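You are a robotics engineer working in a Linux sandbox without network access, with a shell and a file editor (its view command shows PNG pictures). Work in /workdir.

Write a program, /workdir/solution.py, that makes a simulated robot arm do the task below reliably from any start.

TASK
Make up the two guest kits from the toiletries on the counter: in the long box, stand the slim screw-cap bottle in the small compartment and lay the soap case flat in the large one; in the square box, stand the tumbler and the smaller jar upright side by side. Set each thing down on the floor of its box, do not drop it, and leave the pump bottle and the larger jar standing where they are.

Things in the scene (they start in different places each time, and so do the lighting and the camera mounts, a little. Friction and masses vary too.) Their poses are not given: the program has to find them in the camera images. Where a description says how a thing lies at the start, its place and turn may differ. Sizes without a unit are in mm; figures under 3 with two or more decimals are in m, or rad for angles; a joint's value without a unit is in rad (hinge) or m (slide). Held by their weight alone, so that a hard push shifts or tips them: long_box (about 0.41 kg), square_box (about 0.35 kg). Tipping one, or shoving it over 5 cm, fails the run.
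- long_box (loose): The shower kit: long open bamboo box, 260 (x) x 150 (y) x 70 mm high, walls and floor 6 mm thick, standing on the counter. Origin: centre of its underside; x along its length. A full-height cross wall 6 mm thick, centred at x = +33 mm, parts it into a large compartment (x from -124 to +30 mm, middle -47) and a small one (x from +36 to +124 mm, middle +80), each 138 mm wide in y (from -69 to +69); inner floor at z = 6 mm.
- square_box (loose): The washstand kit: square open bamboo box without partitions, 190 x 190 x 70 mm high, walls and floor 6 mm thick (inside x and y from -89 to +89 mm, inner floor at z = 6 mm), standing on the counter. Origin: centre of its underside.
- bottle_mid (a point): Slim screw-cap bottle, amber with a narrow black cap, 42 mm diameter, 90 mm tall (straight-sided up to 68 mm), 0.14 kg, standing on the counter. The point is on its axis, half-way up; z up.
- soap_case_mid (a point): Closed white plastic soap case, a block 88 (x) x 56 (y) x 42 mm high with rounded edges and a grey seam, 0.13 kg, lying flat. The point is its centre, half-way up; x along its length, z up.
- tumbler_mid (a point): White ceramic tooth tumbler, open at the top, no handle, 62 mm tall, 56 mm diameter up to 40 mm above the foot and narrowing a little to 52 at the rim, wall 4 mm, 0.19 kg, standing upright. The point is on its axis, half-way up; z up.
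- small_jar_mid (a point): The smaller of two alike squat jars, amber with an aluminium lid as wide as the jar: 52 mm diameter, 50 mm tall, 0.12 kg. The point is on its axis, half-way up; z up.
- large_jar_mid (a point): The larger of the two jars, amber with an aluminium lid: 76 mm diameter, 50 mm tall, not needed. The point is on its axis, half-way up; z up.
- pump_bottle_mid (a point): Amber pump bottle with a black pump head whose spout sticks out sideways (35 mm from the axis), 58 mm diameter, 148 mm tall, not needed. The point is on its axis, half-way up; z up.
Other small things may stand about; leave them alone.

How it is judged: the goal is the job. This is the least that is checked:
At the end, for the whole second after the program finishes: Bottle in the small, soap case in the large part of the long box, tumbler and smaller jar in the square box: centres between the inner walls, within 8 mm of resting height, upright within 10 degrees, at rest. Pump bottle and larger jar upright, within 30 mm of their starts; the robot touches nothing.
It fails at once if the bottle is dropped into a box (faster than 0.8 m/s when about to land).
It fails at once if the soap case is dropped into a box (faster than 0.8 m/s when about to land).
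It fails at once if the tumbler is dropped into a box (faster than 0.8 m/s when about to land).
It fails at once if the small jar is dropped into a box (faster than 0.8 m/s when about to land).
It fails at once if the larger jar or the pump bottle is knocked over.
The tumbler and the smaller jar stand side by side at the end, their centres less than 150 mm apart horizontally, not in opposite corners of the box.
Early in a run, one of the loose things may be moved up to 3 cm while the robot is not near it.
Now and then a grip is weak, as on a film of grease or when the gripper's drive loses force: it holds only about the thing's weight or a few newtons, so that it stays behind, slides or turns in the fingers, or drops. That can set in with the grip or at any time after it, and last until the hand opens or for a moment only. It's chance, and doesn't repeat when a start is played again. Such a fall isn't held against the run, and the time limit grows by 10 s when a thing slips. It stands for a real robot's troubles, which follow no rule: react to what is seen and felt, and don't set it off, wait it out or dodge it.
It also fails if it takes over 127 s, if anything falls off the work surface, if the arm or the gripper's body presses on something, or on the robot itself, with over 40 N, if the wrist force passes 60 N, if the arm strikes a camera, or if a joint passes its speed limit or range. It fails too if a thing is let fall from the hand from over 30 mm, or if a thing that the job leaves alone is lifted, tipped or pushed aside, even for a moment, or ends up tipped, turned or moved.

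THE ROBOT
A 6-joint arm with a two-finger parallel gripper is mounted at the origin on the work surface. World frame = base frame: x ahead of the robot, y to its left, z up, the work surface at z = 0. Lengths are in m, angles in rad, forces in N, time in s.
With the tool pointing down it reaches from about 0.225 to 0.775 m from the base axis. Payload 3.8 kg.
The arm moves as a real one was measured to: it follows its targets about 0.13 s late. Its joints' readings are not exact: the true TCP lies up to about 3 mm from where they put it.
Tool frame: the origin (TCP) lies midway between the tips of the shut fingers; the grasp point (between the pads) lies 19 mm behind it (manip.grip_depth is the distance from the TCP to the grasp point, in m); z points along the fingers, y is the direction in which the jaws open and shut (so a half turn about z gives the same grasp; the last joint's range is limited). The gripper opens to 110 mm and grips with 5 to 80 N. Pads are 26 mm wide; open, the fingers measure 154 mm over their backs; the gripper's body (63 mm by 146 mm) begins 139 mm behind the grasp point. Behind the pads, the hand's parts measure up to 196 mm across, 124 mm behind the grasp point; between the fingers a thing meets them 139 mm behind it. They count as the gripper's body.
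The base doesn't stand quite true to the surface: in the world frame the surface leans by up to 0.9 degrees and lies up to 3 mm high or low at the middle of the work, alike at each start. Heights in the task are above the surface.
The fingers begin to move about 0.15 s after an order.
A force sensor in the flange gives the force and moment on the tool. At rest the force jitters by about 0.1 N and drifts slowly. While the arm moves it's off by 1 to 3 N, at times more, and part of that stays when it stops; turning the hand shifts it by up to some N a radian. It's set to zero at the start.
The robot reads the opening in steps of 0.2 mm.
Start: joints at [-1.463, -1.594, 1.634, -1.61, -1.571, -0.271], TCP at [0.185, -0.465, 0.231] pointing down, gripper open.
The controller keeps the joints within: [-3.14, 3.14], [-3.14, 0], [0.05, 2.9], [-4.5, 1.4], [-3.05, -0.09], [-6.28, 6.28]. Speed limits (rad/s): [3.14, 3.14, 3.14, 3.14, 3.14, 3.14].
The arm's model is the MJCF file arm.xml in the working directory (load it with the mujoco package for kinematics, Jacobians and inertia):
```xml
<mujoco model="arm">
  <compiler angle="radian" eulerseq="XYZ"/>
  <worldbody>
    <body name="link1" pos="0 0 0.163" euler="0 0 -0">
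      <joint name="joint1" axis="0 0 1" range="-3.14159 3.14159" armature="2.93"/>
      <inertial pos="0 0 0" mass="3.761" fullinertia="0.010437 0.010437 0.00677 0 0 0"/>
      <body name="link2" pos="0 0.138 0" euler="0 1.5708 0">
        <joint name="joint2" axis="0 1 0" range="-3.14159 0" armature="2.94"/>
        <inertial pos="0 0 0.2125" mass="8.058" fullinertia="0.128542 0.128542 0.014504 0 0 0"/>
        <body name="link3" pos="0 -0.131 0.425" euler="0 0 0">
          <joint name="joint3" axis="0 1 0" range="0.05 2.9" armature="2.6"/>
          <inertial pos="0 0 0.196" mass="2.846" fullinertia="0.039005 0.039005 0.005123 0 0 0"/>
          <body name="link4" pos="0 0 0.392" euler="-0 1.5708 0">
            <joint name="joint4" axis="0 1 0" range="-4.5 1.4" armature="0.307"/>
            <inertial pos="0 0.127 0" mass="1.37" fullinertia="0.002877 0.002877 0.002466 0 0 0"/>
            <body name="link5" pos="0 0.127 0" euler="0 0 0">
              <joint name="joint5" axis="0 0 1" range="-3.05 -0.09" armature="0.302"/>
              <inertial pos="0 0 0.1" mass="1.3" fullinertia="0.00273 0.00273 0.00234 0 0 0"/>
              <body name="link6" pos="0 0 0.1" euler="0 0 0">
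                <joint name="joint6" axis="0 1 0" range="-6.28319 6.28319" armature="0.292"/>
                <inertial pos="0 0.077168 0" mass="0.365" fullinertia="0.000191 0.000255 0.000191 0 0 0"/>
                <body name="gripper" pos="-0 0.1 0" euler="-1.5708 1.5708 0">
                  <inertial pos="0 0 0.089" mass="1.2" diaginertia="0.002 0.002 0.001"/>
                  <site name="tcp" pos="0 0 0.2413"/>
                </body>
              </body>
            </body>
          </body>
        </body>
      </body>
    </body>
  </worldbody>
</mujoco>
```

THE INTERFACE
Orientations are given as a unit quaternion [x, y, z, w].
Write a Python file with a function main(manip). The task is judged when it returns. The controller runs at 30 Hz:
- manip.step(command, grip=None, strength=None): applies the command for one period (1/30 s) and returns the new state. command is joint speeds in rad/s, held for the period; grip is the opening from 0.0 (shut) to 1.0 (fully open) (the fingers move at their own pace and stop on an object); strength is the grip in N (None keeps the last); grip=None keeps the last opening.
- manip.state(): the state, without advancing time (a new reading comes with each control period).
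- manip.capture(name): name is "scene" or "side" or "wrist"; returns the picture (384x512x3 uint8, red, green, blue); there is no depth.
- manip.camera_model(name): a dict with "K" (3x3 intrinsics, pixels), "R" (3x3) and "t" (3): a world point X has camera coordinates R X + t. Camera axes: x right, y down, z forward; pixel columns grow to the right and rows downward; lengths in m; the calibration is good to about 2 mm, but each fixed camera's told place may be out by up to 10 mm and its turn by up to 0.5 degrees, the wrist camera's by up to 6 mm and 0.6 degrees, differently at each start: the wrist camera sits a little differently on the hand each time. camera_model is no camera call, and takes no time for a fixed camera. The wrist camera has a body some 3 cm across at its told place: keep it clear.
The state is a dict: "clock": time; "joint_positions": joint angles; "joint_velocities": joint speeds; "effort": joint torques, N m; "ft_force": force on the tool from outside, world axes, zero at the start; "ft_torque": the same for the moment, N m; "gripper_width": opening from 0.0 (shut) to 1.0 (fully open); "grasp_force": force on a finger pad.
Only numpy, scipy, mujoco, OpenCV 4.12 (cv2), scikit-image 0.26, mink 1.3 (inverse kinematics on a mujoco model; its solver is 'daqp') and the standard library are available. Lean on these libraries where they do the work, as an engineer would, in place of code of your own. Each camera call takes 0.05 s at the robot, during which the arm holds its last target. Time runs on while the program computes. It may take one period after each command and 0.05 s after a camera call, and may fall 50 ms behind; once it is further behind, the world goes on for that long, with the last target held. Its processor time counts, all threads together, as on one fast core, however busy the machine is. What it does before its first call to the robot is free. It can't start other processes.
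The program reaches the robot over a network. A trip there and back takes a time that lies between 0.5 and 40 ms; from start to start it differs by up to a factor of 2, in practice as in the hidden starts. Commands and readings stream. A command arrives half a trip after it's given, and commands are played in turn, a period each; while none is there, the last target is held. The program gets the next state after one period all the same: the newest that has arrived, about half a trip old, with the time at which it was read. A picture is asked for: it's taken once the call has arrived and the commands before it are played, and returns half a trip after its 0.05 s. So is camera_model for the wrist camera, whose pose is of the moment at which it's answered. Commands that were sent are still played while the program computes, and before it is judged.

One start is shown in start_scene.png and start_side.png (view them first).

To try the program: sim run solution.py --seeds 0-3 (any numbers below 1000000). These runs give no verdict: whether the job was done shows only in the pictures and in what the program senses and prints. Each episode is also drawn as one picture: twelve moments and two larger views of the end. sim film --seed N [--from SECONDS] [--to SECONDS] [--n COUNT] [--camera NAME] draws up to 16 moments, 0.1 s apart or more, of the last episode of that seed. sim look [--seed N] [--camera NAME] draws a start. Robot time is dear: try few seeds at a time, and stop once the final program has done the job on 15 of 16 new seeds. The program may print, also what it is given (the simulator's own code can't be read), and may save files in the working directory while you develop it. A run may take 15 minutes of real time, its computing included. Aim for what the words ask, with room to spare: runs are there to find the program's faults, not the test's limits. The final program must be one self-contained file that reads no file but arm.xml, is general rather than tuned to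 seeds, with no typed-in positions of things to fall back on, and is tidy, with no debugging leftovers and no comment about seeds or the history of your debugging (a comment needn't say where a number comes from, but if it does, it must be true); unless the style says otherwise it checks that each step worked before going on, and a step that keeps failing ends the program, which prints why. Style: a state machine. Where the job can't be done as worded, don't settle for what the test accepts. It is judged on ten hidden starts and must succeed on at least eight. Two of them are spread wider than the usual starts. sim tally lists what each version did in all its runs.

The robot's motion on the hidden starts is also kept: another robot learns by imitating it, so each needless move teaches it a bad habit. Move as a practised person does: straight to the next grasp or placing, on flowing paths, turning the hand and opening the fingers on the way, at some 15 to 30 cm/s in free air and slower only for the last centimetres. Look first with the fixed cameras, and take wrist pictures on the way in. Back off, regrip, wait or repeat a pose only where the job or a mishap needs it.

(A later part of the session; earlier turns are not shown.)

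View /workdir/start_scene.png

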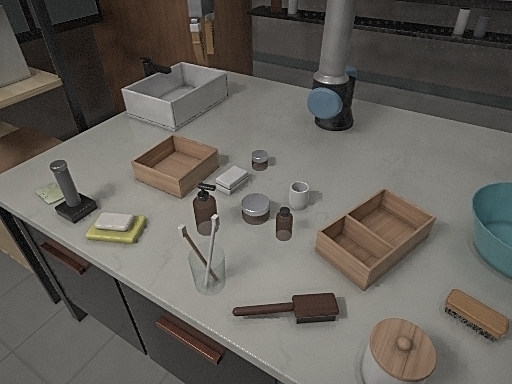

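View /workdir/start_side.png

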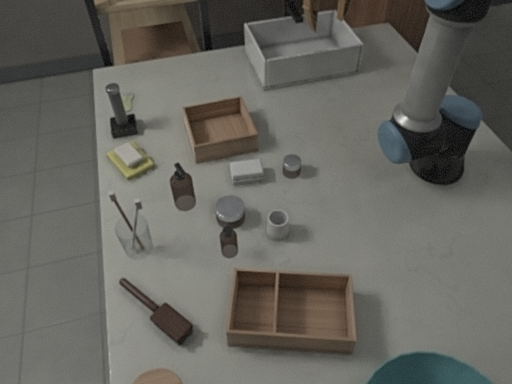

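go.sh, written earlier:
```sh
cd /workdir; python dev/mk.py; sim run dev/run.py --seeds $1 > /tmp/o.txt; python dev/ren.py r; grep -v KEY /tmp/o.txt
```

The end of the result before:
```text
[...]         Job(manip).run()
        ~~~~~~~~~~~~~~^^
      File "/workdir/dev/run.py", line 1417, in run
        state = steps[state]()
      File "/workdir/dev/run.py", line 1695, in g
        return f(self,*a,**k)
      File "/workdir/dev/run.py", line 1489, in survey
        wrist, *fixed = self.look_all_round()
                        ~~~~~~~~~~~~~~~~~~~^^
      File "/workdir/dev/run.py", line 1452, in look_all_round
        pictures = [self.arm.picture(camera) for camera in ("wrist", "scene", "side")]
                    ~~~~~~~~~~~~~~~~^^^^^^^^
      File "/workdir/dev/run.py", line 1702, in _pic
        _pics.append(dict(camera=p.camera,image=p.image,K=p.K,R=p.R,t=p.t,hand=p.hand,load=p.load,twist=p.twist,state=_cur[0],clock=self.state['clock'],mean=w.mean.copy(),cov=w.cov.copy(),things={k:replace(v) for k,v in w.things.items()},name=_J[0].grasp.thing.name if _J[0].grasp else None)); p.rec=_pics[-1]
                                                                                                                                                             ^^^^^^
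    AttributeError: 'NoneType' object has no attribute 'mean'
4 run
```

```bash
cd /workdir; wc -l solution.py; grep -c '^class ' solution.py; cat > /tmp/e.py <<'E'
import sys; sys.path.insert(0,'/workdir/dev'); from ed import *
rep('''            body.add_geom(type=mujoco.mjtGeom.mjGEOM_MESH, meshname=name)
''','''            body.add_geom(type=mujoco.mjtGeom.mjGEOM_MESH, meshname=name)
            self.prisms.append((body.name, np.array(vertices)))
''')
rep('''        spec = mujoco.MjSpec()
''','''        spec = mujoco.MjSpec()
        self.prisms = []
''')
rep('''    def visible(self, eye''','''    def hand_corners(self, hand):
        """The corners of each convex part of the hand."""
        self.arrange({}, hand)
        return [corners @ hand[1].T + self.data.mocap_pos[self.index[body]] for body, corners in self.prisms]

    def visible(self, eye''')
rep('''    def hiders(self''','''    def mask_hand(self, picture):
        """Make the picture's maps say nothing where the hand is."""
        eye, mask = self.eye(picture), np.zeros(picture.maps.shape[1:], np.uint8)
        for corners in self.geometry.hand_corners(picture.hand):
            pixels = np.clip(eye.project(corners) / picture.shrink, -2e4, 2e4)
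            cv2.fillConvexPoly(mask, cv2.convexHull(np.int32(np.rint(pixels))), 1)
        picture.maps *= 1 - cv2.dilate(mask, None)

    def hiders(self''')
rep("(y, z) for y in (-0.073, 0.073) for z in (-0.158, -0.24)","(y, z) for y in (-0.073, 0.073) for z in (-0.158, -0.24)")
rep('''    def candidates(self, pictures, thing, places, count):
        """The best few poses, well apart, among all places and turns."""
        turn = np.radians(10 if thing.name in BOXES else 15)
        yaws = np.linspace(0, thing.period, max(1, round(thing.period / turn)), endpoint=False)
''','''    def candidates(self, pictures, thing, places, count, yaws=None, apart=0.025):
        """The best few poses among all the places and yaws; by default all yaws that look different."""
        if yaws is None:
            turn = np.radians(10 if thing.name in BOXES else 15)
            yaws = np.linspace(0, thing.period, max(1, round(thing.period / turn)), endpoint=False)
''')
rep("best[np.hypot(*(places - places[i]).T) < 0.025] = -np.inf","best[np.hypot(*(places - places[i]).T) < apart] = -np.inf")
between("        scores, sightings = {}, []","        yield from self.update",'''        scores, sightings = {}, []
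        if picture.hand:
            self.mask_hand(picture)
        for name in names:
            thing = self.things[name]
            if self.template(picture, thing, self.pose(thing))[3] < 0.25:
                continue
            # Where it is expected comes first; elsewhere only if the picture fits that clearly better.
            near = min(radius, 0.004 + 2 * self.doubt(name))
            guesses = [(thing, near, 0.0)]
            if radius > near:
                yaws = thing.yaw + np.radians([0, -6, 6, -12, 12] if thing.period else [0])
                peaks = self.candidates([picture], thing, disc(thing.xy, radius, 0.0025), 1 if name in BOXES else 3,
                                        yaws, apart=0.008)
                guesses += [(peak, 0.003, 0.15) for peak in peaks if np.hypot(*(peak.xy - thing.xy)) > near - 0.002
                            or abs(peak.yaw - thing.yaw) > 0.15]
                yield
            best, merit, scores[name] = None, 0.0, 0.0
            for guess, reach, handicap in guesses:
                found, score, share = yield from self.best_near([picture], guess, reach, 0.0015, np.radians([0, -3, 3]))
                seen = self.sight(picture, found) if share > 0.25 and score > merit + handicap - 0.9 else None
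                if seen and score + seen.fit - handicap > merit:
                    best, merit, scores[name] = seen, score + seen.fit - handicap, score + seen.fit
                yield
            if scores[name] > SEEN and best.fit > 0.35:
                sightings.append(best)
''')
rep("return self.arm.time + arrival - 0.3","return self.arm.time + arrival - 0.2")
rep('''        self.things.pop(last.name, None)
        places = disc(centre''','''        self.things.pop(last.name, None)
        for picture in pictures:
            self.mask_hand(picture)
        places = disc(centre''')
save()
E
python /tmp/e.py; sed -i 's/w=_J\[0\].world$/w=_J[0].world or World(self.camera_place)/' dev/mk.py
python dev/t8.py 0 1 2 3;  python dev/t9.py 0 1 2 3; python - <<'E'
import sys; sys.path.insert(0,'dev')
from t1 import *
r=[r for r in load(0)['pics'] if r['state']=='approach'][0]; W,p=restore(r); t=time.process_time(); finish(p.prepare()); t1=time.process_time(); finish(W.observe(p,list(W.things),.04)); print(t1-t,time.process_time()-t1)
cv2.imwrite('/tmp/a.png',cv2.addWeighted(p.image[...,::-1],1,cv2.cvtColor(cv2.resize(np.uint8(p.maps[COLOUR_MAP]==0)*60,None,fx=2,fy=2,interpolation=0),cv2.COLOR_GRAY2BGR),1,0))
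E
```

View /tmp/a.png

```text
1679 solution.py
22
('approach', 'bottle') [1.54, 1.25, 1.27, 1.27]
('approach', 'small jar') [1.09, 1.1, 1.12, 0.84, 1.15]
('approach', 'soap case') [1.22, 0.77, 1.05, 1.35, 0.94]
('approach', 'tumbler') [1.16, 1.17, 1.2, 1.26]
('hand', 'bottle') [(1, 0.39, 0.23), (4, 0.39, 0.25), (3, 0.39, 0.23), (4, 0.36, 0.26)]
('hand', 'small jar') [(-1, 0.31, 0.16), (3, 0.43, 0.21), (-1, 0.42, 0.23), (1, 0.44, 0.29)]
('hand', 'soap case') [(0, 0.46, 0.35), (-1, 0.33, 0.22), (2, 0.46, 0.3), (-2, 0.36, 0.26)]
('hand', 'tumbler') [(1, 0.29, 0.25), (38, 0.29, 0.29), (0, 0.28, 0.21), (-3, 0.3, 0.27)]
('release', 'bottle') [1.02, 1.15, 1.21, 0.92]
('release', 'small jar') [1.24, 0.98, 1.36, 0.93]
('release', 'soap case') [1.19, 1.15, 1.19, 1.1]
('release', 'tumbler') [1.18, 1.11, 1.41, 0.97]
1 11.7 bottle jump 21 score 1.78
('bottle', False) [0, 0, 0, 0]
('bottle', True) [0, 0, 0, 0]
('large jar', False) [0, 0, 0, 0, 0, 0, 0]
('long box', False) [0, 0, 0, 0, 0]
('pump bottle', False) [(26, 0.91, 1.12), 0, 0, 0, 0, (4, 1.21, 1.34), 1, 1, 0]
('small jar', True) [0, 0, 0, 0, 0]
('soap case', False) [0, 0, 1, 1]
('soap case', True) [(8, 1.1, 1.22), 3, 0, 0, 1]
('square box', False) [0]
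('tumbler', False) [0, 0]
('tumbler', True) [0, 0, 0, 0]
0.009302274 0.07393845899999996
```

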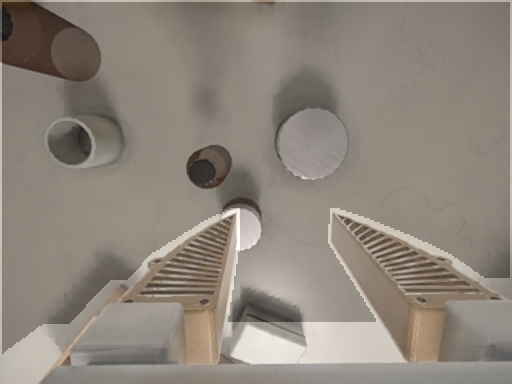

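```bash
cd /workdir; cat > /tmp/e.py <<'E'
import sys; sys.path.insert(0,'/workdir/dev'); from ed import *
between("    def look(self, load","    def look_all_round",'''    def look(self):
        """Take a wrist picture and refine what it shows, while the arm goes on. Returns the scores."""
        arm = self.arm
        picture = arm.meanwhile(arm.picture("wrist", self.grasp.load if self.holding else None).prepare())
        if self.holding:
            self.slide = self.world.slide_in_hand(picture, self.grasp.thing)
        return arm.meanwhile(self.world.observe(picture, list(self.world.things), 0.04))

''')
rep("_, scores = self.look()","scores = self.look()")
rep("picture, scores = self.look(grasp.load)","scores = self.look()")
rep("        self.slide = self.world.slide_in_hand(picture, grasp.thing)\n","")
save()
E
python /tmp/e.py; bash dev/go.sh 4-9
```

```text
seed 4: ran (31.41 s, 1.41 s of it while the program computed)
  peaks (forces smoothed over 0.04 s; joint_speed as a share of its limit): {'wrist_N': 19.91, 'joint_speed': 0.32}
  printed:
    11.4 s, soap case: the grip went weak
    16.3 s, tumbler: the grip went weak
    verify bottle 0.7 2.57
    verify soap case 0.72 2.26
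    verify tumbler 0.42 0.96
    verify small jar 0.35 0.57
    Both kits are made up.
seed 5: ran (30.02 s, 1.27 s of it while the program computed)
  peaks (forces smoothed over 0.04 s; joint_speed as a share of its limit): {'wrist_N': 21.25, 'joint_speed': 0.47}
  printed:
    verify bottle 0.64 2.31
    verify soap case 0.75 2.45
    verify tumbler 0.6 2.0
    verify small jar 0.43 1.89
    Both kits are made up.
seed 6: ran (30.24 s, 1.36 s of it while the program computed)
  peaks (forces smoothed over 0.04 s; joint_speed as a share of its limit): {'wrist_N': 20.39, 'joint_speed': 0.5}
  printed:
    verify bottle 0.54 2.69
    verify soap case 0.75 2.88
    verify tumbler 0.43 1.88
    verify small jar 0.5 1.57
    Both kits are made up.
seed 7: ran (29.91 s, 1.35 s of it while the program computed)
  peaks (forces smoothed over 0.04 s; joint_speed as a share of its limit): {'wrist_N': 22.88, 'joint_speed': 0.36}
  printed:
    verify bottle 0.84 2.26
    verify soap case 0.73 2.28
    verify tumbler 0.64 2.0
    verify small jar 0.56 2.0
    Both kits are made up.
seed 8: ran (31.07 s, 1.43 s of it while the program computed)
  peaks (forces smoothed over 0.04 s; joint_speed as a share of its limit): {'wrist_N': 21.42, 'joint_speed': 0.32}
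  printed:
    verify bottle 0.73 2.57
    verify soap case 0.73 2.8
    verify tumbler 0.5 1.95
    verify small jar 0.66 1.75
    Both kits are made up.
seed 9: ran (30.42 s, 1.2 s of it while the program computed)
  peaks (forces smoothed over 0.04 s; joint_speed as a share of its limit): {'wrist_N': 15.52, 'joint_speed': 0.52}
  printed:
    verify bottle 0.85 2.31
    verify soap case 0.71 2.62
    verify tumbler 0.66 2.0
    verify small jar 0.8 1.96
    Both kits are made up.
seed 4 drawn, picture: /workdir/pics/film_35_4.png
seed 5 drawn, picture: /workdir/pics/film_35_5.png
seed 6 drawn, picture: /workdir/pics/film_35_6.png
seed 7 drawn, picture: /workdir/pics/film_35_7.png
seed 8 drawn, picture: /workdir/pics/film_35_8.png
seed 9 drawn, picture: /workdir/pics/film_35_9.png
6 run
```

```bash
cd /workdir; cat > dev/sp.py <<'E'
from t1 import *
from survey import fk
rows=[]
for s in sys.argv[1:]:
    D=load(s); L=D['log']; t=np.array([l[3]['clock'] for l in L]); P=np.array([fk(l[3]['joint_positions'])[0] for l in L])
    v=np.linalg.norm(np.gradient(P,t,axis=0),axis=1); im=np.full((330,1900,3),255,'u1'); T=max(32,t[-1])
    def pl(y,c): cv2.polylines(im,[np.int32(np.c_[t/T*1900,320-y*800])],False,c,1,cv2.LINE_AA)
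    for k in (0,.1,.2,.3): cv2.line(im,(0,int(320-k*800)),(1900,int(320-k*800)),(220,220,220))
    pl(v,(0,0,200)); pl(P[:,2],(200,0,0)); pl(np.array([l[3]['gripper_width']*.11 for l in L]),(0,150,0))
    F=np.array([l[3]['ft_force'] for l in L]); from scipy.ndimage import median_filter
    pl(np.linalg.norm(F-median_filter(F,(21,1)),axis=1)/100,(0,0,0))
    for e in D['ev']: cv2.putText(im,e[0][:3],(int(e[1]/T*1900),15+12*(len(e[0])%3)),0,.4,(0,0,0))
    rows.append(im)
cv2.imwrite('/tmp/a.png',np.vstack(rows))
E
python dev/sp.py 4 5 6 9; python dev/tr.py 4 11.2 12.9 | cut -c1-110; sim tally | tail -8
```

View /tmp/a.png

```text
recover 11.43 [0.438 0.041 0.011 1.434 0.   ] [0.459 0.265 0.019 1.107 0.   ] ()
carry 11.43 [0.438 0.041 0.011 1.434 0.   ] [0.459 0.265 0.019 1.107 0.   ] ()
set_down 12.08 [0.438 0.041 0.011 1.434 0.   ] [0.459 0.264 0.018 1.282 0.   ] ()
carry 11.23 [440.049  56.538  66.386] [-1.   0.7 -1.4] g 0.0 w 54.5 f 22.0
carry 11.27 [440.694  61.853  74.575] [-0.4  0.6 -1. ] g 0.0 w 54.5 f 22.0
carry 11.30 [441.366  68.074  82.737] [-1.   0.8 -1.6] g 0.0 w 54.5 f 22.0
carry 11.33 [442.143  75.05   90.783] [-1.5  0.4 -2.1] g 0.0 w 54.5 f 22.0
carry 11.37 [442.941  82.682  98.481] [-2.   1.8 -1. ] g 0.0 w 54.5 f 22.0
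carry 11.40 [443.793  90.87  105.673] [-0.8  2.3 -1. ] g 0.0 w 54.8 f 14.5
carry 11.43 [444.64   99.503 112.125] [-0.7  2.  -0.9] g 0.0 w 55.2 f 10.9
carry 11.47 [445.5   108.352 117.599] [ 0.2  2.  -0.9] g 0.0 w 55.2 f 10.2
carry 11.50 [446.334 117.386 122.2  ] [ 1.2  2.1 -1.1] g 0.0 w 54.4 f 22.0
carry 11.53 [447.145 126.551 125.865] [-0.4  3.2 -1.1] g 0.0 w 54.4 f 22.0
carry 11.57 [447.878 135.699 128.707] [-0.9  2.2 -1.3] g 0.0 w 54.4 f 22.0
carry 11.60 [448.607 144.733 131.022] [-0.9  3.  -1.7] g 0.0 w 54.4 f 22.0
carry 11.63 [449.337 153.514 132.904] [-0.3  2.2 -1.9] g 0.0 w 54.4 f 22.0
carry 11.67 [450.031 161.906 134.377] [ 0.5  3.4 -1.1] g 0.0 w 54.4 f 22.0
carry 11.70 [450.695 169.822 135.459] [-0.4  3.4 -1.7] g 0.0 w 54.4 f 22.0
carry 11.73 [451.362 177.368 136.141] [-0.6  3.7 -1.3] g 0.0 w 54.4 f 22.0
carry 11.77 [451.975 184.68  136.492] [-0.2  2.4 -1.4] g 0.0 w 54.4 f 22.0
carry 11.80 [452.662 192.09  136.583] [ 0.3  2.  -0.9] g 0.0 w 54.4 f 22.0
carry 11.83 [453.347 199.708 136.404] [-1.5  1.8 -1.1] g 0.0 w 54.4 f 22.0
carry 11.87 [454.07  207.653 136.01 ] [-1.2  1.7 -0.3] g 0.0 w 54.4 f 22.0
carry 11.90 [454.881 215.839 135.496] [-1.5  1.7 -0.1] g 0.0 w 54.4 f 22.0
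carry 11.93 [455.64  224.027 134.708] [-0.9  2.7  0.5] g 0.0 w 54.4 f 22.0
carry 12.05 [457.58  247.866 130.622] [-0.5  4.9 -1.5] g 0.0 w 54.4 f 22.0
carry 12.08 [457.75  251.473 129.686] [ 0.   4.6 -1.6] g 0.0 w 54.4 f 22.0
set_down 12.12 [457.936 254.145 128.944] [-0.4  3.  -1. ] g 0.0 w 54.4 f 22.0
set_down 12.15 [458.184 256.557 128.003] [-0.7  2.9 -0.3] g 0.0 w 54.4 f 22.0
set_down 12.18 [458.444 258.867 126.758] [-0.3  3.8 -0.1] g 0.0 w 54.4 f 22.0
set_down 12.22 [458.645 260.759 125.193] [-0.6  3.9 -0.7] g 0.0 w 54.4 f 22.0
set_down 12.25 [458.774 262.151 123.423] [-0.   4.5 -1.1] g 0.0 w 54.4 f 22.0
set_down 12.28 [458.85  263.097 121.472] [-0.6  3.7 -0.7] g 0.0 w 54.4 f 22.0
set_down 12.32 [458.898 263.609 119.342] [-1.1  4.   0.1] g 0.0 w 54.4 f 22.0
set_down 12.35 [459.01  263.892 117.003] [0.2 3.3 0.4] g 0.0 w 54.4 f 22.0
set_down 12.38 [459.165 264.028 114.363] [-0.4  2.2  1. ] g 0.0 w 54.4 f 22.0
set_down 12.42 [459.286 264.067 111.227] [-0.9  2.5 -0.2] g 0.0 w 54.4 f 22.0
set_down 12.45 [459.404 263.987 107.584] [-0.5  2.7 -0.1] g 0.0 w 54.4 f 22.0
set_down 12.48 [459.542 263.886 103.414] [-1.   2.8 -0.2] g 0.0 w 54.4 f 22.0
set_down 12.52 [459.648 263.87   98.659] [-0.5  2.3  0.1] g 0.0 w 54.4 f 22.0
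set_down 12.55 [459.689 263.862  93.366] [-0.   2.4 -0.5] g 0.0 w 54.4 f 22.0
set_down 12.58 [459.709 263.846  87.572] [-0.1  3.1 -0.6] g 0.0 w 54.4 f 22.0
set_down 12.62 [459.697 263.811  81.403] [-0.5  3.1 -0.2] g 0.0 w 54.4 f 22.0
set_down 12.65 [459.713 263.809  75.058] [ 0.3  3.1 -0.5] g 0.0 w 54.4 f 22.0
set_down 12.68 [459.677 263.802  68.576] [ 0.8  3.1 -0.8] g 0.0 w 54.4 f 22.0
set_down 12.72 [459.672 263.775  62.058] [-0.9  3.3 -1. ] g 0.0 w 54.4 f 22.0
set_down 12.75 [459.577 263.755  55.671] [-1.7  2.9 -0.7] g 0.0 w 54.4 f 22.0
set_down 12.78 [459.554 263.743  49.555] [-0.1  2.7 -1.3] g 0.0 w 54.4 f 22.0
set_down 12.82 [459.433 263.721  43.899] [ 0.2  3.3 -1.6] g 0.0 w 54.4 f 22.0
set_down 12.85 [459.318 263.689  38.787] [-0.8  2.8 -1.9] g 0.0 w 54.4 f 22.0
set_down 12.88 [459.292 263.642  34.484] [-0.1  3.  -1.9] g 0.0 w 54.4 f 22.0
version 1, dev/grab.py: 2 runs, on seeds 0-1; peak wrist force 0 N, highest fall 0 mm, largest shift of a thing to be left alone 0 mm
version 2, dev/grab.py: 14 runs, on seeds 2-15; peak wrist force 0 N, highest fall 0 mm, largest shift of a thing to be left alone 0 mm
version 3, dev/survey.py: 3 runs, on seeds 4-6; peak wrist force 3 N, highest fall 0 mm, largest shift of a thing to be left alone 0 mm
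version 4, dev/run.py: 2 runs, on seeds 0-1; peak wrist force 35 N, highest fall 0 mm, largest shift of a thing to be left alone 0 mm
version 5, dev/run.py: 4 runs, on seeds 0-3; peak wrist force 27 N, highest fall 0 mm, largest shift of a thing to be left alone 0 mm
version 6, dev/run.py: 4 runs, on seeds 4-7; peak wrist force 0 N, highest fall 0 mm, largest shift of a thing to be left alone 0 mm
version 7, dev/run.py: 6 runs, on seeds 4-9; peak wrist force 23 N, highest fall 0 mm, largest shift of a thing to be left alone 0 mm
The program as it stands hasn't run.
```

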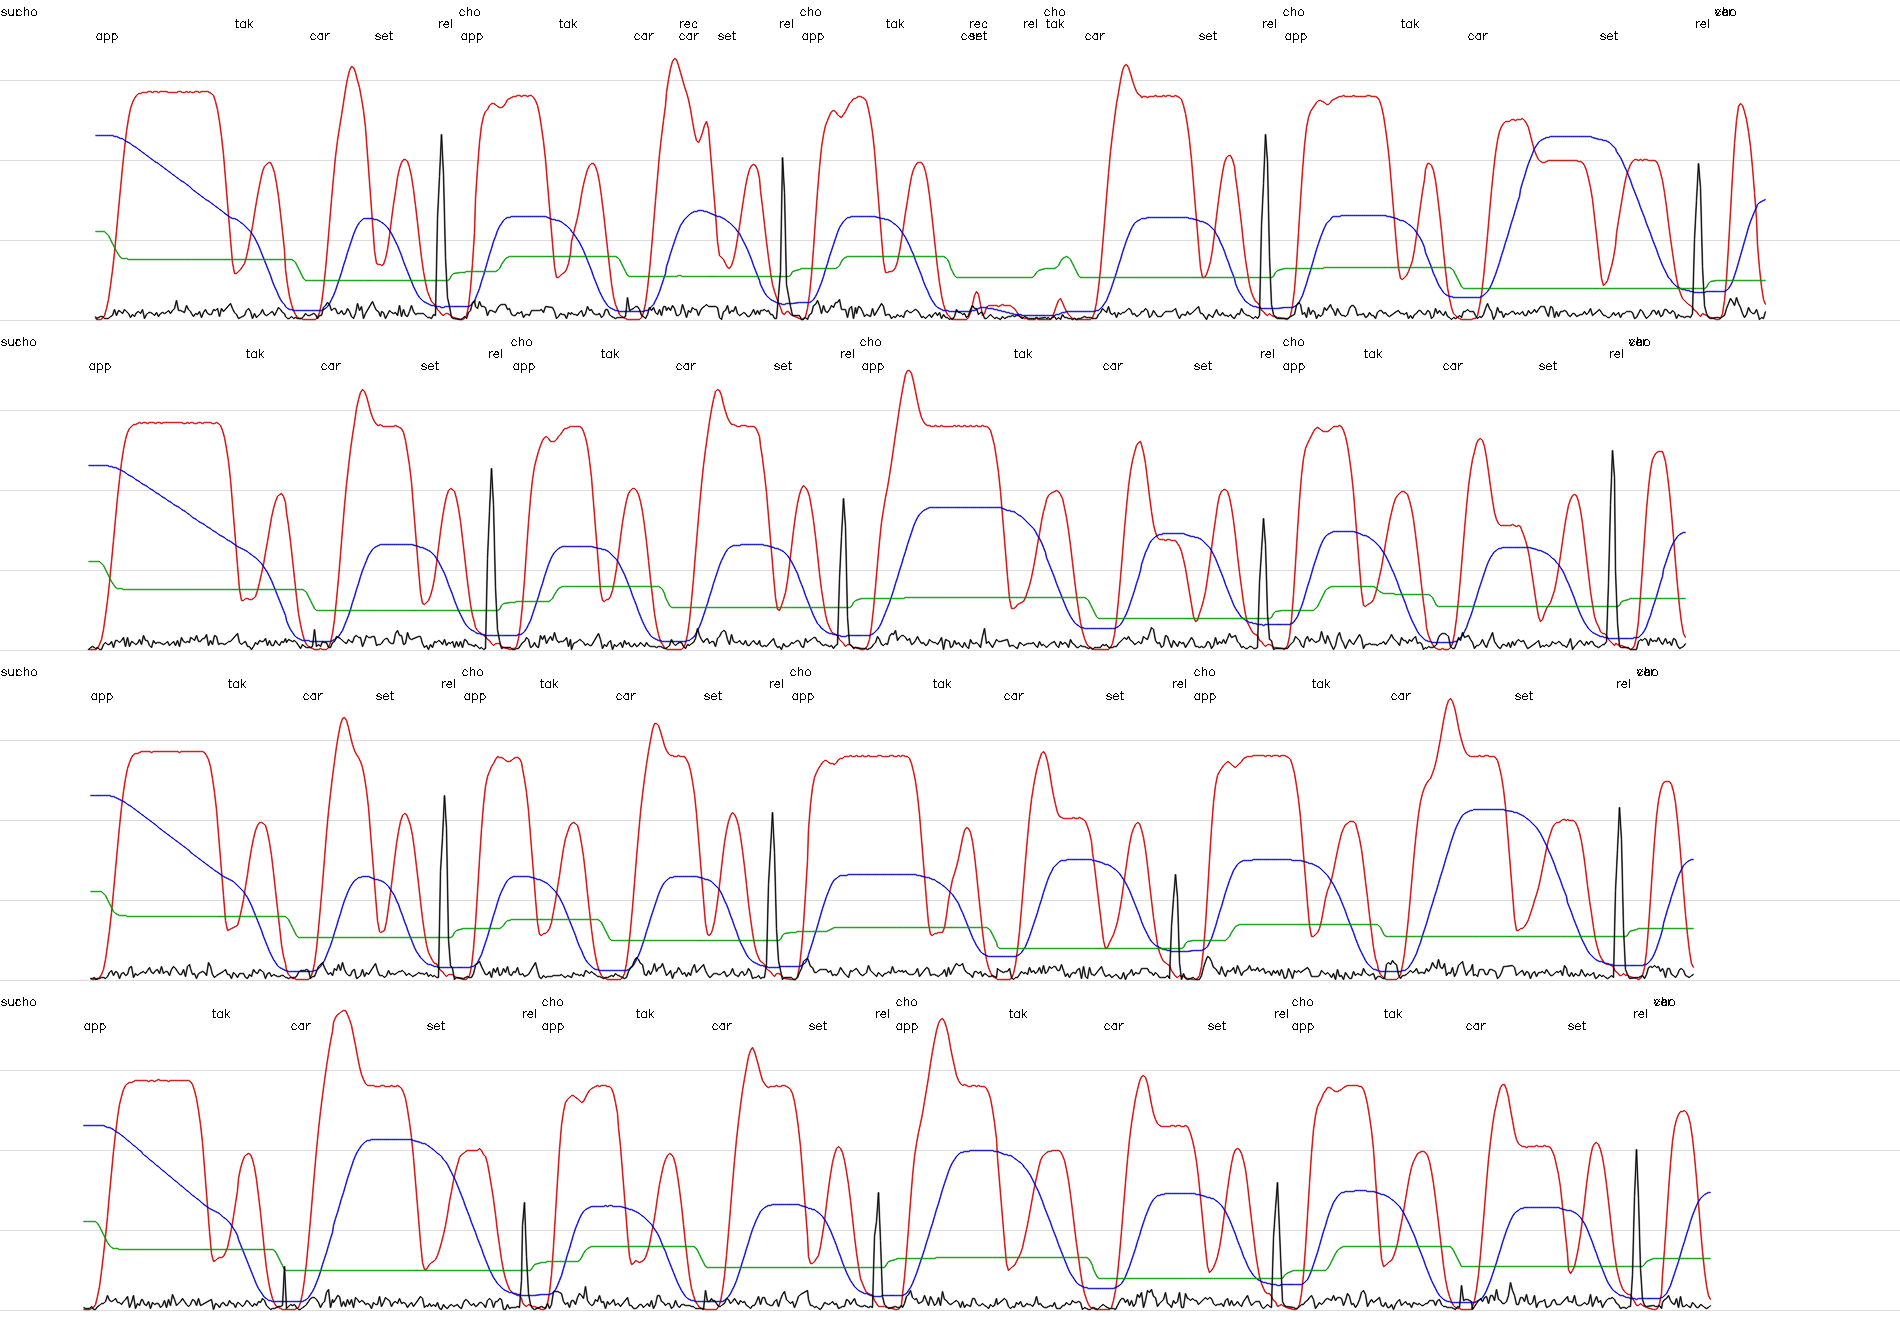

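```bash
cd /workdir; cat > /tmp/e.py <<'E'
import sys; sys.path.insert(0,'/workdir/dev'); from ed import *
between("        if pitch:\n            pose[:3]","        else:\n            pose[2] = foot",'''        if pitch:               # as deep as keeps the fingers' corners off the counter
            pose[:3] += axes[:, 2] * (thing.shape.half.min() - 0.007 - PAD * abs(np.sin(pitch))) / np.cos(pitch)
''')
rep("np.linalg.norm(delta[3:]) / TURN_SPEED","np.hypot(delta[3], 1.7 * delta[4]) / TURN_SPEED")
rep("SPEED, TURN_SPEED = 0.28, 1.3 ","SPEED, TURN_SPEED = 0.26, 1.3 ")
rep("speed=0.25, ease=0.4","speed=0.21, ease=0.4")
rep("speed=0.04 if self.slide else 0.018","speed=0.04 if self.slide or not arm.firm else 0.013")
rep("early = min(0.005 + self.slide","early = min(0.004 + self.slide")
rep('''            print("verify", name, round(score, 2), round(sight, 2))
''','')
save()
E
python /tmp/e.py
cat > dev/lay.py <<'E'

_todo=['bottle','tumbler','small jar','soap case']; _laying=[False]
_choose=Job.choose; _release=Job.release; _ways=Planner.ways_to_grasp; _placing=Planner.placing
def _w(self,thing,start):
    if _laying[0]:
        ys=start[3]+np.radians(np.arange(-180,180,20)) if not thing.period else [self.nearest_yaw(thing.yaw+np.pi/2,start,np.pi)]
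        return [(y,s*np.pi/4,-s*np.pi/4,0) for y in ys for s in (1,-1)]
    return _ways(self,thing,start)
def _pl(self,grasp,start):
    if _laying[0]: grasp=replace(grasp,thing=replace(grasp.thing,tilt=rot_y(1.57)))
    return (yield from _placing(self,grasp,start))
def _c(self):
    if all(t.upright for t in self.world.things.values()) and _todo and all(self.planner.is_home(n) for n in HOME_BOX if n not in _todo):
        _laying[0]=True
        gs=[self.arm.meanwhile(self.planner.grasp(self.world.things[n],self.arm.goal)) for n in _todo]
        self.grasp=min(gs,key=lambda g:g.cost)
        if self.grasp.gap>.008: return State.APPROACH
        _todo.clear(); _laying[0]=False
    if not _laying[0]:
        r=_choose(self)
        pend=[n for n in HOME_BOX if n not in _todo and not self.planner.is_home(n)]
        if pend and self.grasp.thing.name!=pend[0]:
            self.grasp=self.arm.meanwhile(self.planner.grasp(self.world.things[pend[0]],self.arm.goal)); r=State.APPROACH
        return r
    return State.APPROACH
def _r(self):
    if _laying[0] and not self.placing.thing.upright:
        self.let_go(); _laying[0]=False; n=self.grasp.thing.name; _todo.remove(n); t=self.placing.thing
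        print('LAID',n,t.xy.round(3),t.rotation[:,2].round(2))
        self.rise_to(.2); self.arm.add(np.r_[.03,-.04,0,0,-self.arm.goal[4]]); self.arm.play(self.arm.end)
        self.lost=self.grasp.thing,self.arm.goal[:2]; return State.SEARCH
    return _release(self)
Job.choose=_c; Job.release=_r; Planner.ways_to_grasp=_w; Planner.placing=_pl
E
cat >> dev/mk.py <<'E'
import sys
s+='''
_s=World.search
def _s2(self,*a):
    t,sc=_s(self,*a); print('FOUND',t and (t.name,t.xy.round(3),t.rotation[:,2].round(2),t.floor),round(sc,2)); return t,sc
World.search=_s2
'''
if len(sys.argv)>1: s+=open(sys.argv[1]).read()
open('dev/run.py','w').write(s)
E
sed -i 's#dev/mk.py;#dev/mk.py $2;#' dev/go.sh; bash dev/go.sh 2-3 dev/lay.py
```

```text
seed 2: ran (59.26 s, 10.05 s of it while the program computed)
  peaks (forces smoothed over 0.04 s; joint_speed as a share of its limit): {'wrist_N': 23.02, 'joint_speed': 0.48}
  printed:
    LAID small jar [0.368 0.086] [-0.31 -0.95  0.  ]
    FOUND ('small jar', array([0.368, 0.086]), array([-0.26, -0.97,  0.  ]), 0.0) 1.18
    LAID tumbler [0.368 0.085] [ 0.04 -1.    0.  ]
    FOUND ('tumbler', array([0.378, 0.089]), array([-0.14, -0.99,  0.  ]), 0.0) 0.5
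    38.6 s, tumbler: not found again
    FOUND ('tumbler', array([0.373, 0.089]), array([-1.,  0.,  0.]), 0.0) 0.47
    42.3 s, tumbler: not found again
    FOUND ('tumbler', array([0.376, 0.09 ]), array([-0.99, -0.12,  0.  ]), 0.0) 0.51
    46.2 s, tumbler: not found again
    FOUND ('tumbler', array([0.376, 0.091]), array([-0.99, -0.14,  0.  ]), 0.0) 0.55
    50.5 s, tumbler: not found again
    FOUND ('tumbler', array([0.37, 0.08]), array([0., 1., 0.]), 0.0) 0.5
    55.4 s, tumbler: not found again
    Giving up. tumbler: not found again, 5 times.
seed 3: ran (117.97 s, 6.52 s of it while the program computed)
  peaks (forces smoothed over 0.04 s; joint_speed as a share of its limit): {'wrist_N': 15.45, 'joint_speed': 0.52}
  printed:
    LAID bottle [ 0.588 -0.159] [ 0.37 -0.93  0.  ]
    FOUND ('bottle', array([ 0.588, -0.158]), array([ 0.37, -0.93,  0.  ]), 0.0) 1.44
    LAID small jar [ 0.706 -0.073] [0.12 0.99 0.  ]
    FOUND ('small jar', array([ 0.705, -0.071]), array([0.14, 0.99, 0.  ]), 0.0) 1.21
    41.0 s, small jar: the grip went weak
    LAID tumbler [ 0.587 -0.073] [0.24 0.97 0.  ]
    FOUND ('tumbler', array([ 0.593, -0.075]), array([0.26, 0.97, 0.  ]), 0.0) 0.55
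    63.6 s, tumbler: not found again
    FOUND ('tumbler', array([ 0.595, -0.077]), array([0.26, 0.97, 0.  ]), 0.0) 0.61
    LAID soap case [0.618 0.077] [ 0.73 -0.69  0.  ]
    FOUND ('soap case', array([0.617, 0.082]), array([ 0.71, -0.71,  0.  ]), 0.0) 0.86
    Both kits are made up.
seed 2 drawn, picture: /workdir/pics/film_37_2.png
seed 3 drawn, picture: /workdir/pics/film_37_3.png
2 run
```

```bash
cd /workdir; cat > /tmp/a.py <<'E'
import sys; sys.path.insert(0,'dev')
from t1 import *
out=[]
for s in '23':
  for r in load(s)['pics']:
    if r['state']=='search' and r['name']=='tumbler' and len(out)<(9 if s=='2' else 15):
        W,p=restore(r); c=W.eye(p).project(np.array([[.372,.087,.028] if s=='2' else [.59,-.074,.028]]))[0]; z=3 if p.camera=='wrist' else 6
        out.append(cv2.getRectSubPix(cv2.resize(p.image[...,::-1],None,fx=z,fy=z,interpolation=cv2.INTER_CUBIC),(300,300),tuple(c*z)))
cv2.imwrite('/tmp/a.png',np.hstack([np.vstack(out[i:i+3]) for i in range(0,15,3)]))
for e in load(3)['ev']:
    if e[0] in('take','release','search'): print(e[0],round(e[1],1),e[2].thing.name,e[2].pose,round(e[2].gap*1e3),e[3].pose if e[3] else '')
E
python /tmp/a.py
```

View /tmp/a.png

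View /workdir/pics/film_37_3.png

```text
take 3.8 bottle [ 0.604 -0.155  0.039  1.95   0.785] 16 
search 12.0 bottle [ 0.604 -0.155  0.039  1.95   0.785] 16 [ 0.586 -0.155  0.015  1.95  -0.785]
take 14.8 bottle [ 0.587 -0.154  0.015  1.951 -0.785] 16 [ 0.586 -0.155  0.015  1.95  -0.785]
release 20.0 bottle [ 0.587 -0.154  0.015  1.951 -0.785] 16 [ 0.62  -0.134  0.04   1.951  0.785]
take 22.0 bottle [ 0.618 -0.127  0.028  1.951  0.   ] 16 [ 0.62  -0.134  0.04   1.951  0.785]
release 25.9 bottle [ 0.618 -0.127  0.028  1.951  0.   ] 16 [ 0.647 -0.353  0.032  3.201  0.   ]
take 28.5 small jar [0.693 0.016 0.016 4.597 0.785] 16 [ 0.647 -0.353  0.032  3.201  0.   ]
search 36.7 small jar [0.693 0.016 0.016 4.597 0.785] 16 [ 0.705 -0.081  0.017  4.597 -0.785]
take 39.6 small jar [ 0.704 -0.081  0.017  4.583 -0.785] 16 [ 0.705 -0.081  0.017  4.597 -0.785]
release 41.3 small jar [ 0.704 -0.081  0.017  4.583 -0.785] 16 [ 0.704 -0.081  0.017  4.583 -0.785]
take 41.6 small jar [ 0.704 -0.083  0.017  4.576 -0.785] 16 [ 0.704 -0.081  0.017  4.583 -0.785]
release 46.3 small jar [ 0.704 -0.083  0.017  4.576 -0.785] 16 [ 0.707 -0.064  0.016  4.576  0.785]
take 48.3 small jar [ 0.706 -0.073  0.012  4.576  0.   ] 16 [ 0.707 -0.064  0.016  4.576  0.785]
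release 52.9 small jar [ 0.706 -0.073  0.012  4.576  0.   ] 16 [0.537 0.294 0.021 4.475 0.   ]
take 55.0 tumbler [0.491 0.202 0.021 4.475 0.785] 16 [0.537 0.294 0.021 4.475 0.   ]
search 63.1 tumbler [0.491 0.202 0.021 4.475 0.785] 16 [ 0.585 -0.085  0.017  4.475 -0.785]
search 63.6 tumbler [0.491 0.202 0.021 4.475 0.785] 16 [ 0.585 -0.085  0.017  4.475 -0.785]
take 70.5 tumbler [ 0.592 -0.085  0.017  7.61   0.785] 16 [ 0.585 -0.085  0.017  4.475 -0.785]
release 75.5 tumbler [ 0.592 -0.085  0.017  7.61   0.785] 16 [ 0.591 -0.059  0.02   7.61  -0.785]
take 77.5 tumbler [ 0.588 -0.071  0.012  7.61   0.   ] 16 [ 0.591 -0.059  0.02   7.61  -0.785]
release 82.3 tumbler [ 0.588 -0.071  0.012  7.61   0.   ] 16 [0.557 0.373 0.02  7.616 0.   ]
take 88.4 soap case [ 0.662  0.094  0.017  5.524 -0.785] 16 [0.557 0.373 0.02  7.616 0.   ]
search 96.3 soap case [ 0.662  0.094  0.017  5.524 -0.785] 16 [0.614 0.08  0.024 5.524 0.785]
take 99.9 soap case [0.613 0.082 0.024 5.515 0.785] 16 [0.614 0.08  0.024 5.524 0.785]
release 105.0 soap case [0.613 0.082 0.024 5.515 0.785] 16 [ 0.622  0.073  0.017  5.515 -0.785]
take 107.6 soap case [0.618 0.077 0.012 7.085 0.   ] 16 [ 0.622  0.073  0.017  5.515 -0.785]
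release 114.8 soap case [0.618 0.077 0.012 7.085 0.   ] 16 [ 0.521 -0.36   0.016  4.769  0.   ]
```

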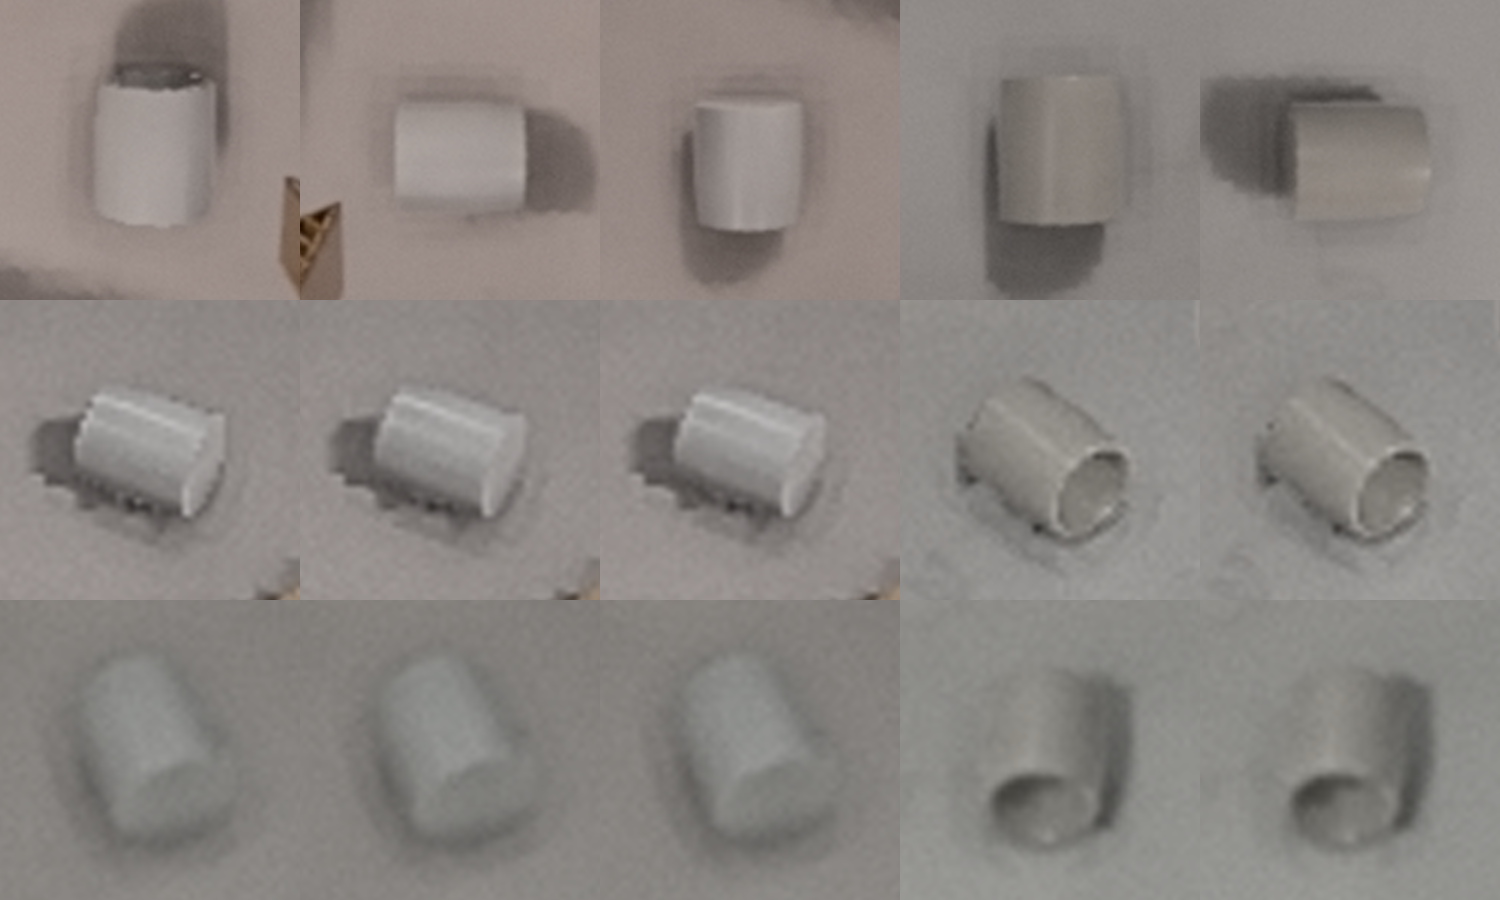

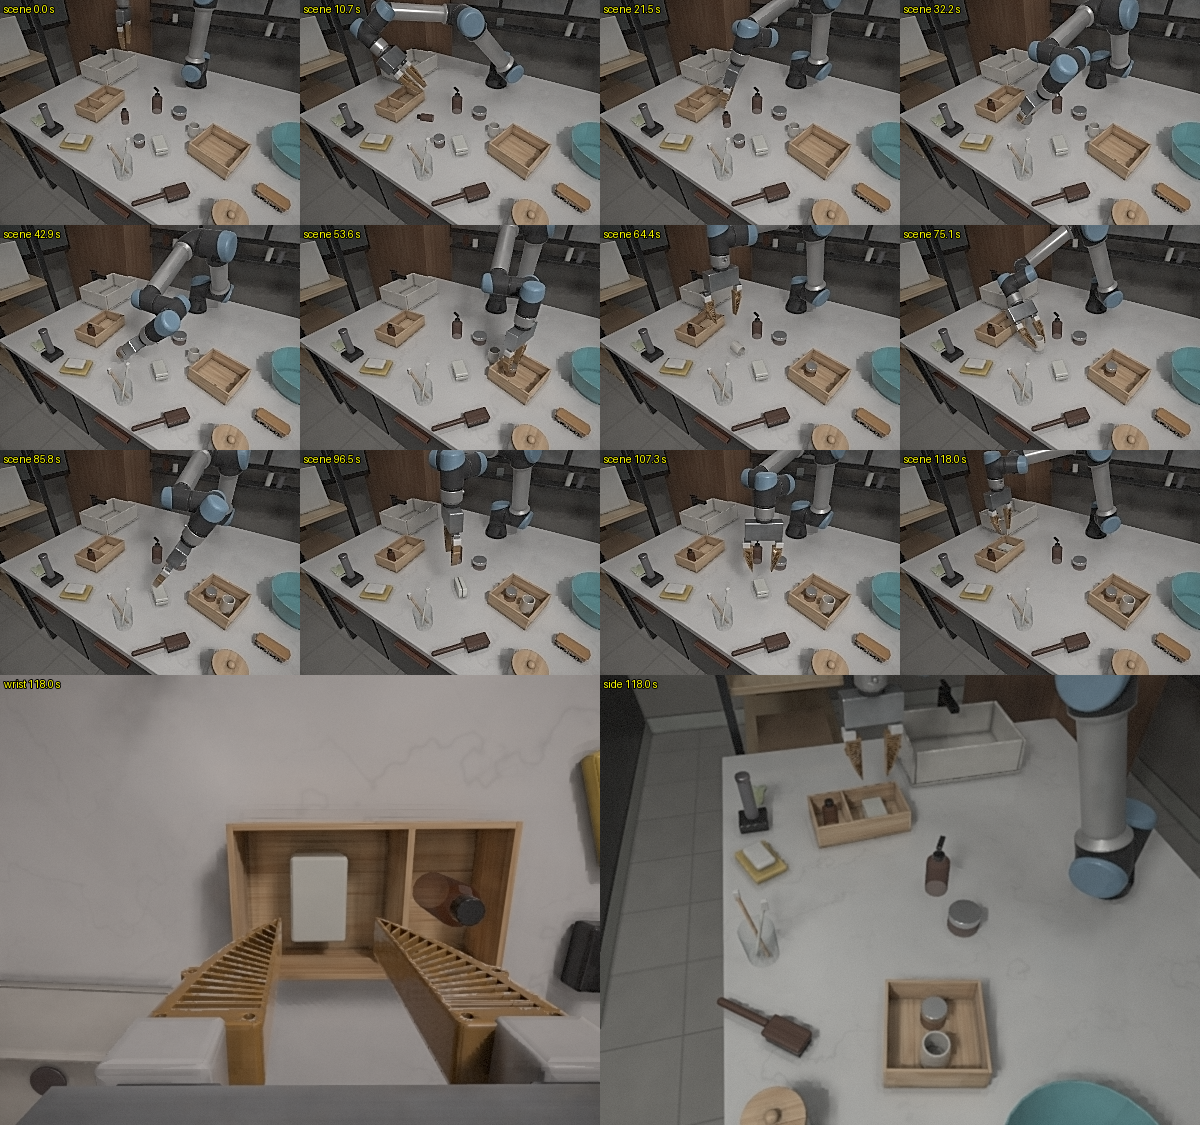

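```bash
cd /workdir; cat > /tmp/e.py <<'E'
import sys; sys.path.insert(0,'/workdir/dev'); from ed import *
rep('''        rows = [self.rings]
''','''        rings = self.rings.copy()
        if up[2] < 0.9:         # toppled: the foot has no shadow about it, and the ends bound the outline
            foot = rings[:, 9] == SOFT
            rings[foot, :2], rings[foot, 9] = rings[foot, 6:8] * self.half[0], LIGHTER
            end = np.sign(rings[:, 2]) * (np.abs(rings[:, 2]) > self.half[2] - 1e-4)
            rings[:, 8] = end * (end * eye[2] < self.half[2])
        rows = [rings]
''')
rep('''        if self.top is not None:
''','''        if self.top is not None and eye[2] > 0.25 * np.linalg.norm(eye):
''')
save()
E
python /tmp/e.py; cat > dev/t10.py <<'E'
from t1 import *
_c=World.choose; log=[]
_s=World.sight
for s in sys.argv[1:]:
    Ps=load(s)['pics']
    for i,r in enumerate(Ps):
        if r['state']=='search' and r['camera']=='wrist':
            W,p=restore(r,True); pics=[p]+[restore(x)[1] for x in Ps[i+1:i+3]]; n=r['name']; t=time.process_time()
            th,sc=W.search(pics,Thing(n,.2,.2),r['hand'][0][:2],.22); dt=time.process_time()-t
            alt=[]
            for tilt,dy in ((th.tilt,0),(th.tilt,np.pi),(th.tilt,np.pi/2),(np.eye(3),0),(rot_y(np.pi),0)):
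                a,b,_=finish(W.best_near(pics,replace(th,tilt=tilt,yaw=th.yaw+dy),.02,.002,np.radians([-14,-7,0,7,14]))); f=[x.fit for x in (W.sight(q,a) for q in pics) if x]
                alt.append('%.2f+%.2f'%(b,sum(f)/(len(f)+.5)))
            print(s,n,th.xy,th.rotation[:,2].round(2),'%.2f'%sc,'%.1fs'%dt,alt)
E
python dev/t10.py 2 3
```

```text
2 small jar [0.368 0.086] [-0.26 -0.97  0.  ] 1.20 0.8s ['0.70+0.53', '0.49+0.35', '0.40+0.37', '0.26+0.29', '0.53+0.34']
2 tumbler [0.368 0.082] [-0. -1.  0.] 0.65 0.8s ['0.31+0.36', '0.13+0.31', '0.18+0.19', '0.01+0.20', '0.18+0.26']
2 tumbler [0.368 0.082] [-0. -1.  0.] 0.58 0.8s ['0.27+0.34', '0.17+0.31', '0.17+0.22', '0.00+0.18', '0.16+0.21']
2 tumbler [0.37  0.082] [-0. -1.  0.] 0.62 0.9s ['0.28+0.36', '0.18+0.34', '0.18+0.21', '0.03+0.20', '0.18+0.25']
2 tumbler [0.37  0.082] [-0. -1.  0.] 0.63 0.8s ['0.27+0.38', '0.16+0.32', '0.19+0.21', '-0.01+0.19', '0.19+0.23']
2 tumbler [0.37  0.082] [-0. -1.  0.] 0.60 0.8s ['0.26+0.37', '0.14+0.31', '0.20+0.24', '0.02+0.22', '0.20+0.27']
3 bottle [ 0.588 -0.158] [ 0.37 -0.93  0.  ] 1.43 0.7s ['0.88+0.58', '0.71+0.43', '0.22+0.11', '0.36+0.24', '0.33+0.21']
3 small jar [ 0.705 -0.072] [0.12 0.99 0.  ] 1.23 0.9s ['0.69+0.58', '0.54+0.33', '0.36+0.31', '0.02+0.39', '0.20+0.42']
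3 tumbler [ 0.593 -0.073] [0.26 0.97 0.  ] 0.50 1.0s ['0.21+0.33', '0.14+0.25', '0.10+0.13', '0.07+0.12', '0.15+0.21']
3 tumbler [ 0.595 -0.075] [0.26 0.97 0.  ] 0.48 0.9s ['0.21+0.30', '0.17+0.23', '0.09+0.15', '0.08+0.14', '0.15+0.22']
3 soap case [0.619 0.082] [ 0.71 -0.71  0.  ] 0.86 1.9s ['0.40+0.49', '0.28+0.37', '0.04+0.09', '0.06+0.17', '0.06+0.18']
```

```bash
cd /workdir; cat > /tmp/e.py <<'E'
import sys; sys.path.insert(0,'/workdir/dev'); from ed import *
rep("self.candidates(pictures, Thing(name, 0, 0), places, 3))","self.candidates(pictures, Thing(name, 0, 0), places, 3, apart=0.1))")
rep("picture.image.shape[1::-1]) + 30","picture.image.shape[1::-1]) + 90")
between("        missing = [name for name in SHAPES if scores","    def choose(self):\n",'''        for name, score in scores.items():
            if score < (0.28 if name in WHITE_THINGS else 0.45):
                self.world.things.pop(name, None)
        if not all(name in self.world.things for name in BOXES):
            self.failed("boxes", "not found")
            return State.SURVEY
        return State.CHOOSE

''')
rep('''        names = [name for name in HOME_BOX if not''','''        for name in SHAPES:
            if name not in self.world.things:
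                return self.lose(Thing(name, *self.world.between_boxes), "hidden from the fixed cameras")
        names = [name for name in HOME_BOX if not''')
rep('''        middle = np.mean([self.world.things[name].xy for name in BOXES], axis=0)
        places = disc(middle, 0.2, 0.03)
''','''        places = disc(self.world.between_boxes, 0.2, 0.03)
''')
rep('''    def pose(self, thing):''','''    @property
    def between_boxes(self):
        return np.mean([self.things[name].xy for name in BOXES], axis=0)

    def pose(self, thing):''')
rep("self.just_found == name and grasp.thing.upright, None","self.just_found == name, None")
rep("if score < FOUND:","if score < (0.43 if last.name in WHITE_THINGS else 0.7):")
between("FOUND = 0.6","\n\ndef disc","")
save()
E
python /tmp/e.py; cat > /tmp/a.py <<'E'
import sys; sys.path.insert(0,'dev')
from t1 import *
from collections import defaultdict
A=defaultdict(list)
for s in range(16):
    d=pickle.load(open(f'data/s{s}.pkl','rb')); W=World(CP)
    P=[finish(Picture(n,d[n][0],d[n+'_m']).prepare()) for n in('scene','side')]; sc=W.survey(P); W.geometry.arrange(W.poses())
    A['sc'].append(list(sc.values()))
    for n in list(SHAPES)[2:]:
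        A['box'].append(W.geometry.gap([n],list(BOXES),.2))
        if n!='pump bottle': A['small'].append(W.geometry.gap([n],[k for k in list(SHAPES)[3:] if k!=n],.2)); A['pump'].append(np.linalg.norm(W.things[n].xy-W.things['pump bottle'].xy)-.029-SHAPES[n].half[1])
print(np.min(A.pop('sc'),0))
for k in A: print(k,(np.sort(A[k])[:12]*1e3).round())
for s in '0145':
    Ps=load(s)['pics']
    for i,r in enumerate(Ps):
        if r['state'] in('search','verify') and r['camera']=='wrist':
            o=[]
            for n in HOME_BOX:
                W,p=restore(r,True); pics=[p]+[restore(x)[1] for x in Ps[i+1:i+3]]
                if r['name'] not in W.things or n not in W.things: continue
                true=W.things[n]; ov=W.overlaps
                W.overlaps=lambda t: ov(t) or np.linalg.norm(t.xy-true.xy)<.07
                th,sc=W.search(pics,Thing(n,.2,.2),r['hand'][0][:2],.22); o.append((n,round(float(sc),2)))
            print(s,o)
E
python /tmp/a.py
cat > dev/t11.py <<'E'
from t1 import *
rng=np.random.default_rng(1); bad=0; N=150; mins=[]
for k in range(N):
    W=World(CP); pl=Planner(W); sg=rng.choice([-1,1])
    W.put(Thing('long box',rng.uniform(.36,.64),sg*rng.uniform(.2,.4),rng.uniform(-.7,.7))); W.put(Thing('square box',rng.uniform(.36,.66),-sg*rng.uniform(.2,.4),rng.uniform(-1,1)))
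    for n in list(SHAPES)[2:]:
        while 1:
            t=Thing(n,rng.uniform(.35,.74),rng.uniform(-.2,.2),rng.uniform(0,3.14)); o=W.poses(); W.geometry.arrange({**o,n:W.pose(t)})
            if W.geometry.gap([n],list(o),.1)>float(sys.argv[1]): W.put(t); break
    start=np.array([.185,-.465,.23,1.95,0])
    for _ in range(4):
        g=min((finish(pl.grasp(W.things[n],start)) for n in HOME_BOX if not pl.is_home(n)),key=lambda g:g.cost); p=finish(pl.placing(g,g.pose))
        if min(g.gap,p.gap)<.004 or p.cost>9: print(k,g.thing.name,'w %.0f slack %.0f gap %.1f place gap %.1f cost %.1f r %.2f'%(g.width*1e3,g.slack*1e3,g.gap*1e3,p.gap*1e3,p.cost,np.hypot(*p.pose[:2])))
        W.put(p.thing); start=p.pose
E
python dev/t11.py .018
```

```text
[0.821 0.808 1.013 0.66  0.928 0.661 0.358 0.404]
box [29. 29. 31. 31. 31. 33. 34. 34. 34. 37. 47. 47.]
small [31. 31. 31. 31. 32. 32. 32. 33. 33. 33. 33. 33.]
pump [28. 30. 35. 37. 42. 48. 49. 49. 52. 53. 56. 57.]
0 [('bottle', 0.59), ('soap case', 0.26), ('tumbler', 0.22), ('small jar', 0.27)]
1 [('bottle', 0.39), ('soap case', 0.29), ('tumbler', 0.15), ('small jar', 0.53)]
1 []
4 [('bottle', 0.92), ('soap case', 0.27), ('tumbler', 0.17), ('small jar', 0.75)]
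5 [('bottle', 0.29), ('soap case', 0.4), ('tumbler', 0.28), ('small jar', 0.31)]
6 soap case w 56 slack 12 gap 16.0 place gap -0.8 cost 109.3 r 0.37
6 bottle w 42 slack 7 gap 2.8 place gap 16.0 cost 0.6 r 0.52
19 small jar w 52 slack 12 gap 16.0 place gap 10.7 cost 115.5 r 0.67
19 tumbler w 56 slack 12 gap 16.0 place gap 2.7 cost 6.6 r 0.72
Traceback (most recent call last):
  File "/workdir/dev/t11.py", line 12, in <module>
    g=min((finish(pl.grasp(W.things[n],start)) for n in HOME_BOX if not pl.is_home(n)),key=lambda g:g.cost); p=finish(pl.placing(g,g.pose))
ValueError: min() iterable argument is empty
```

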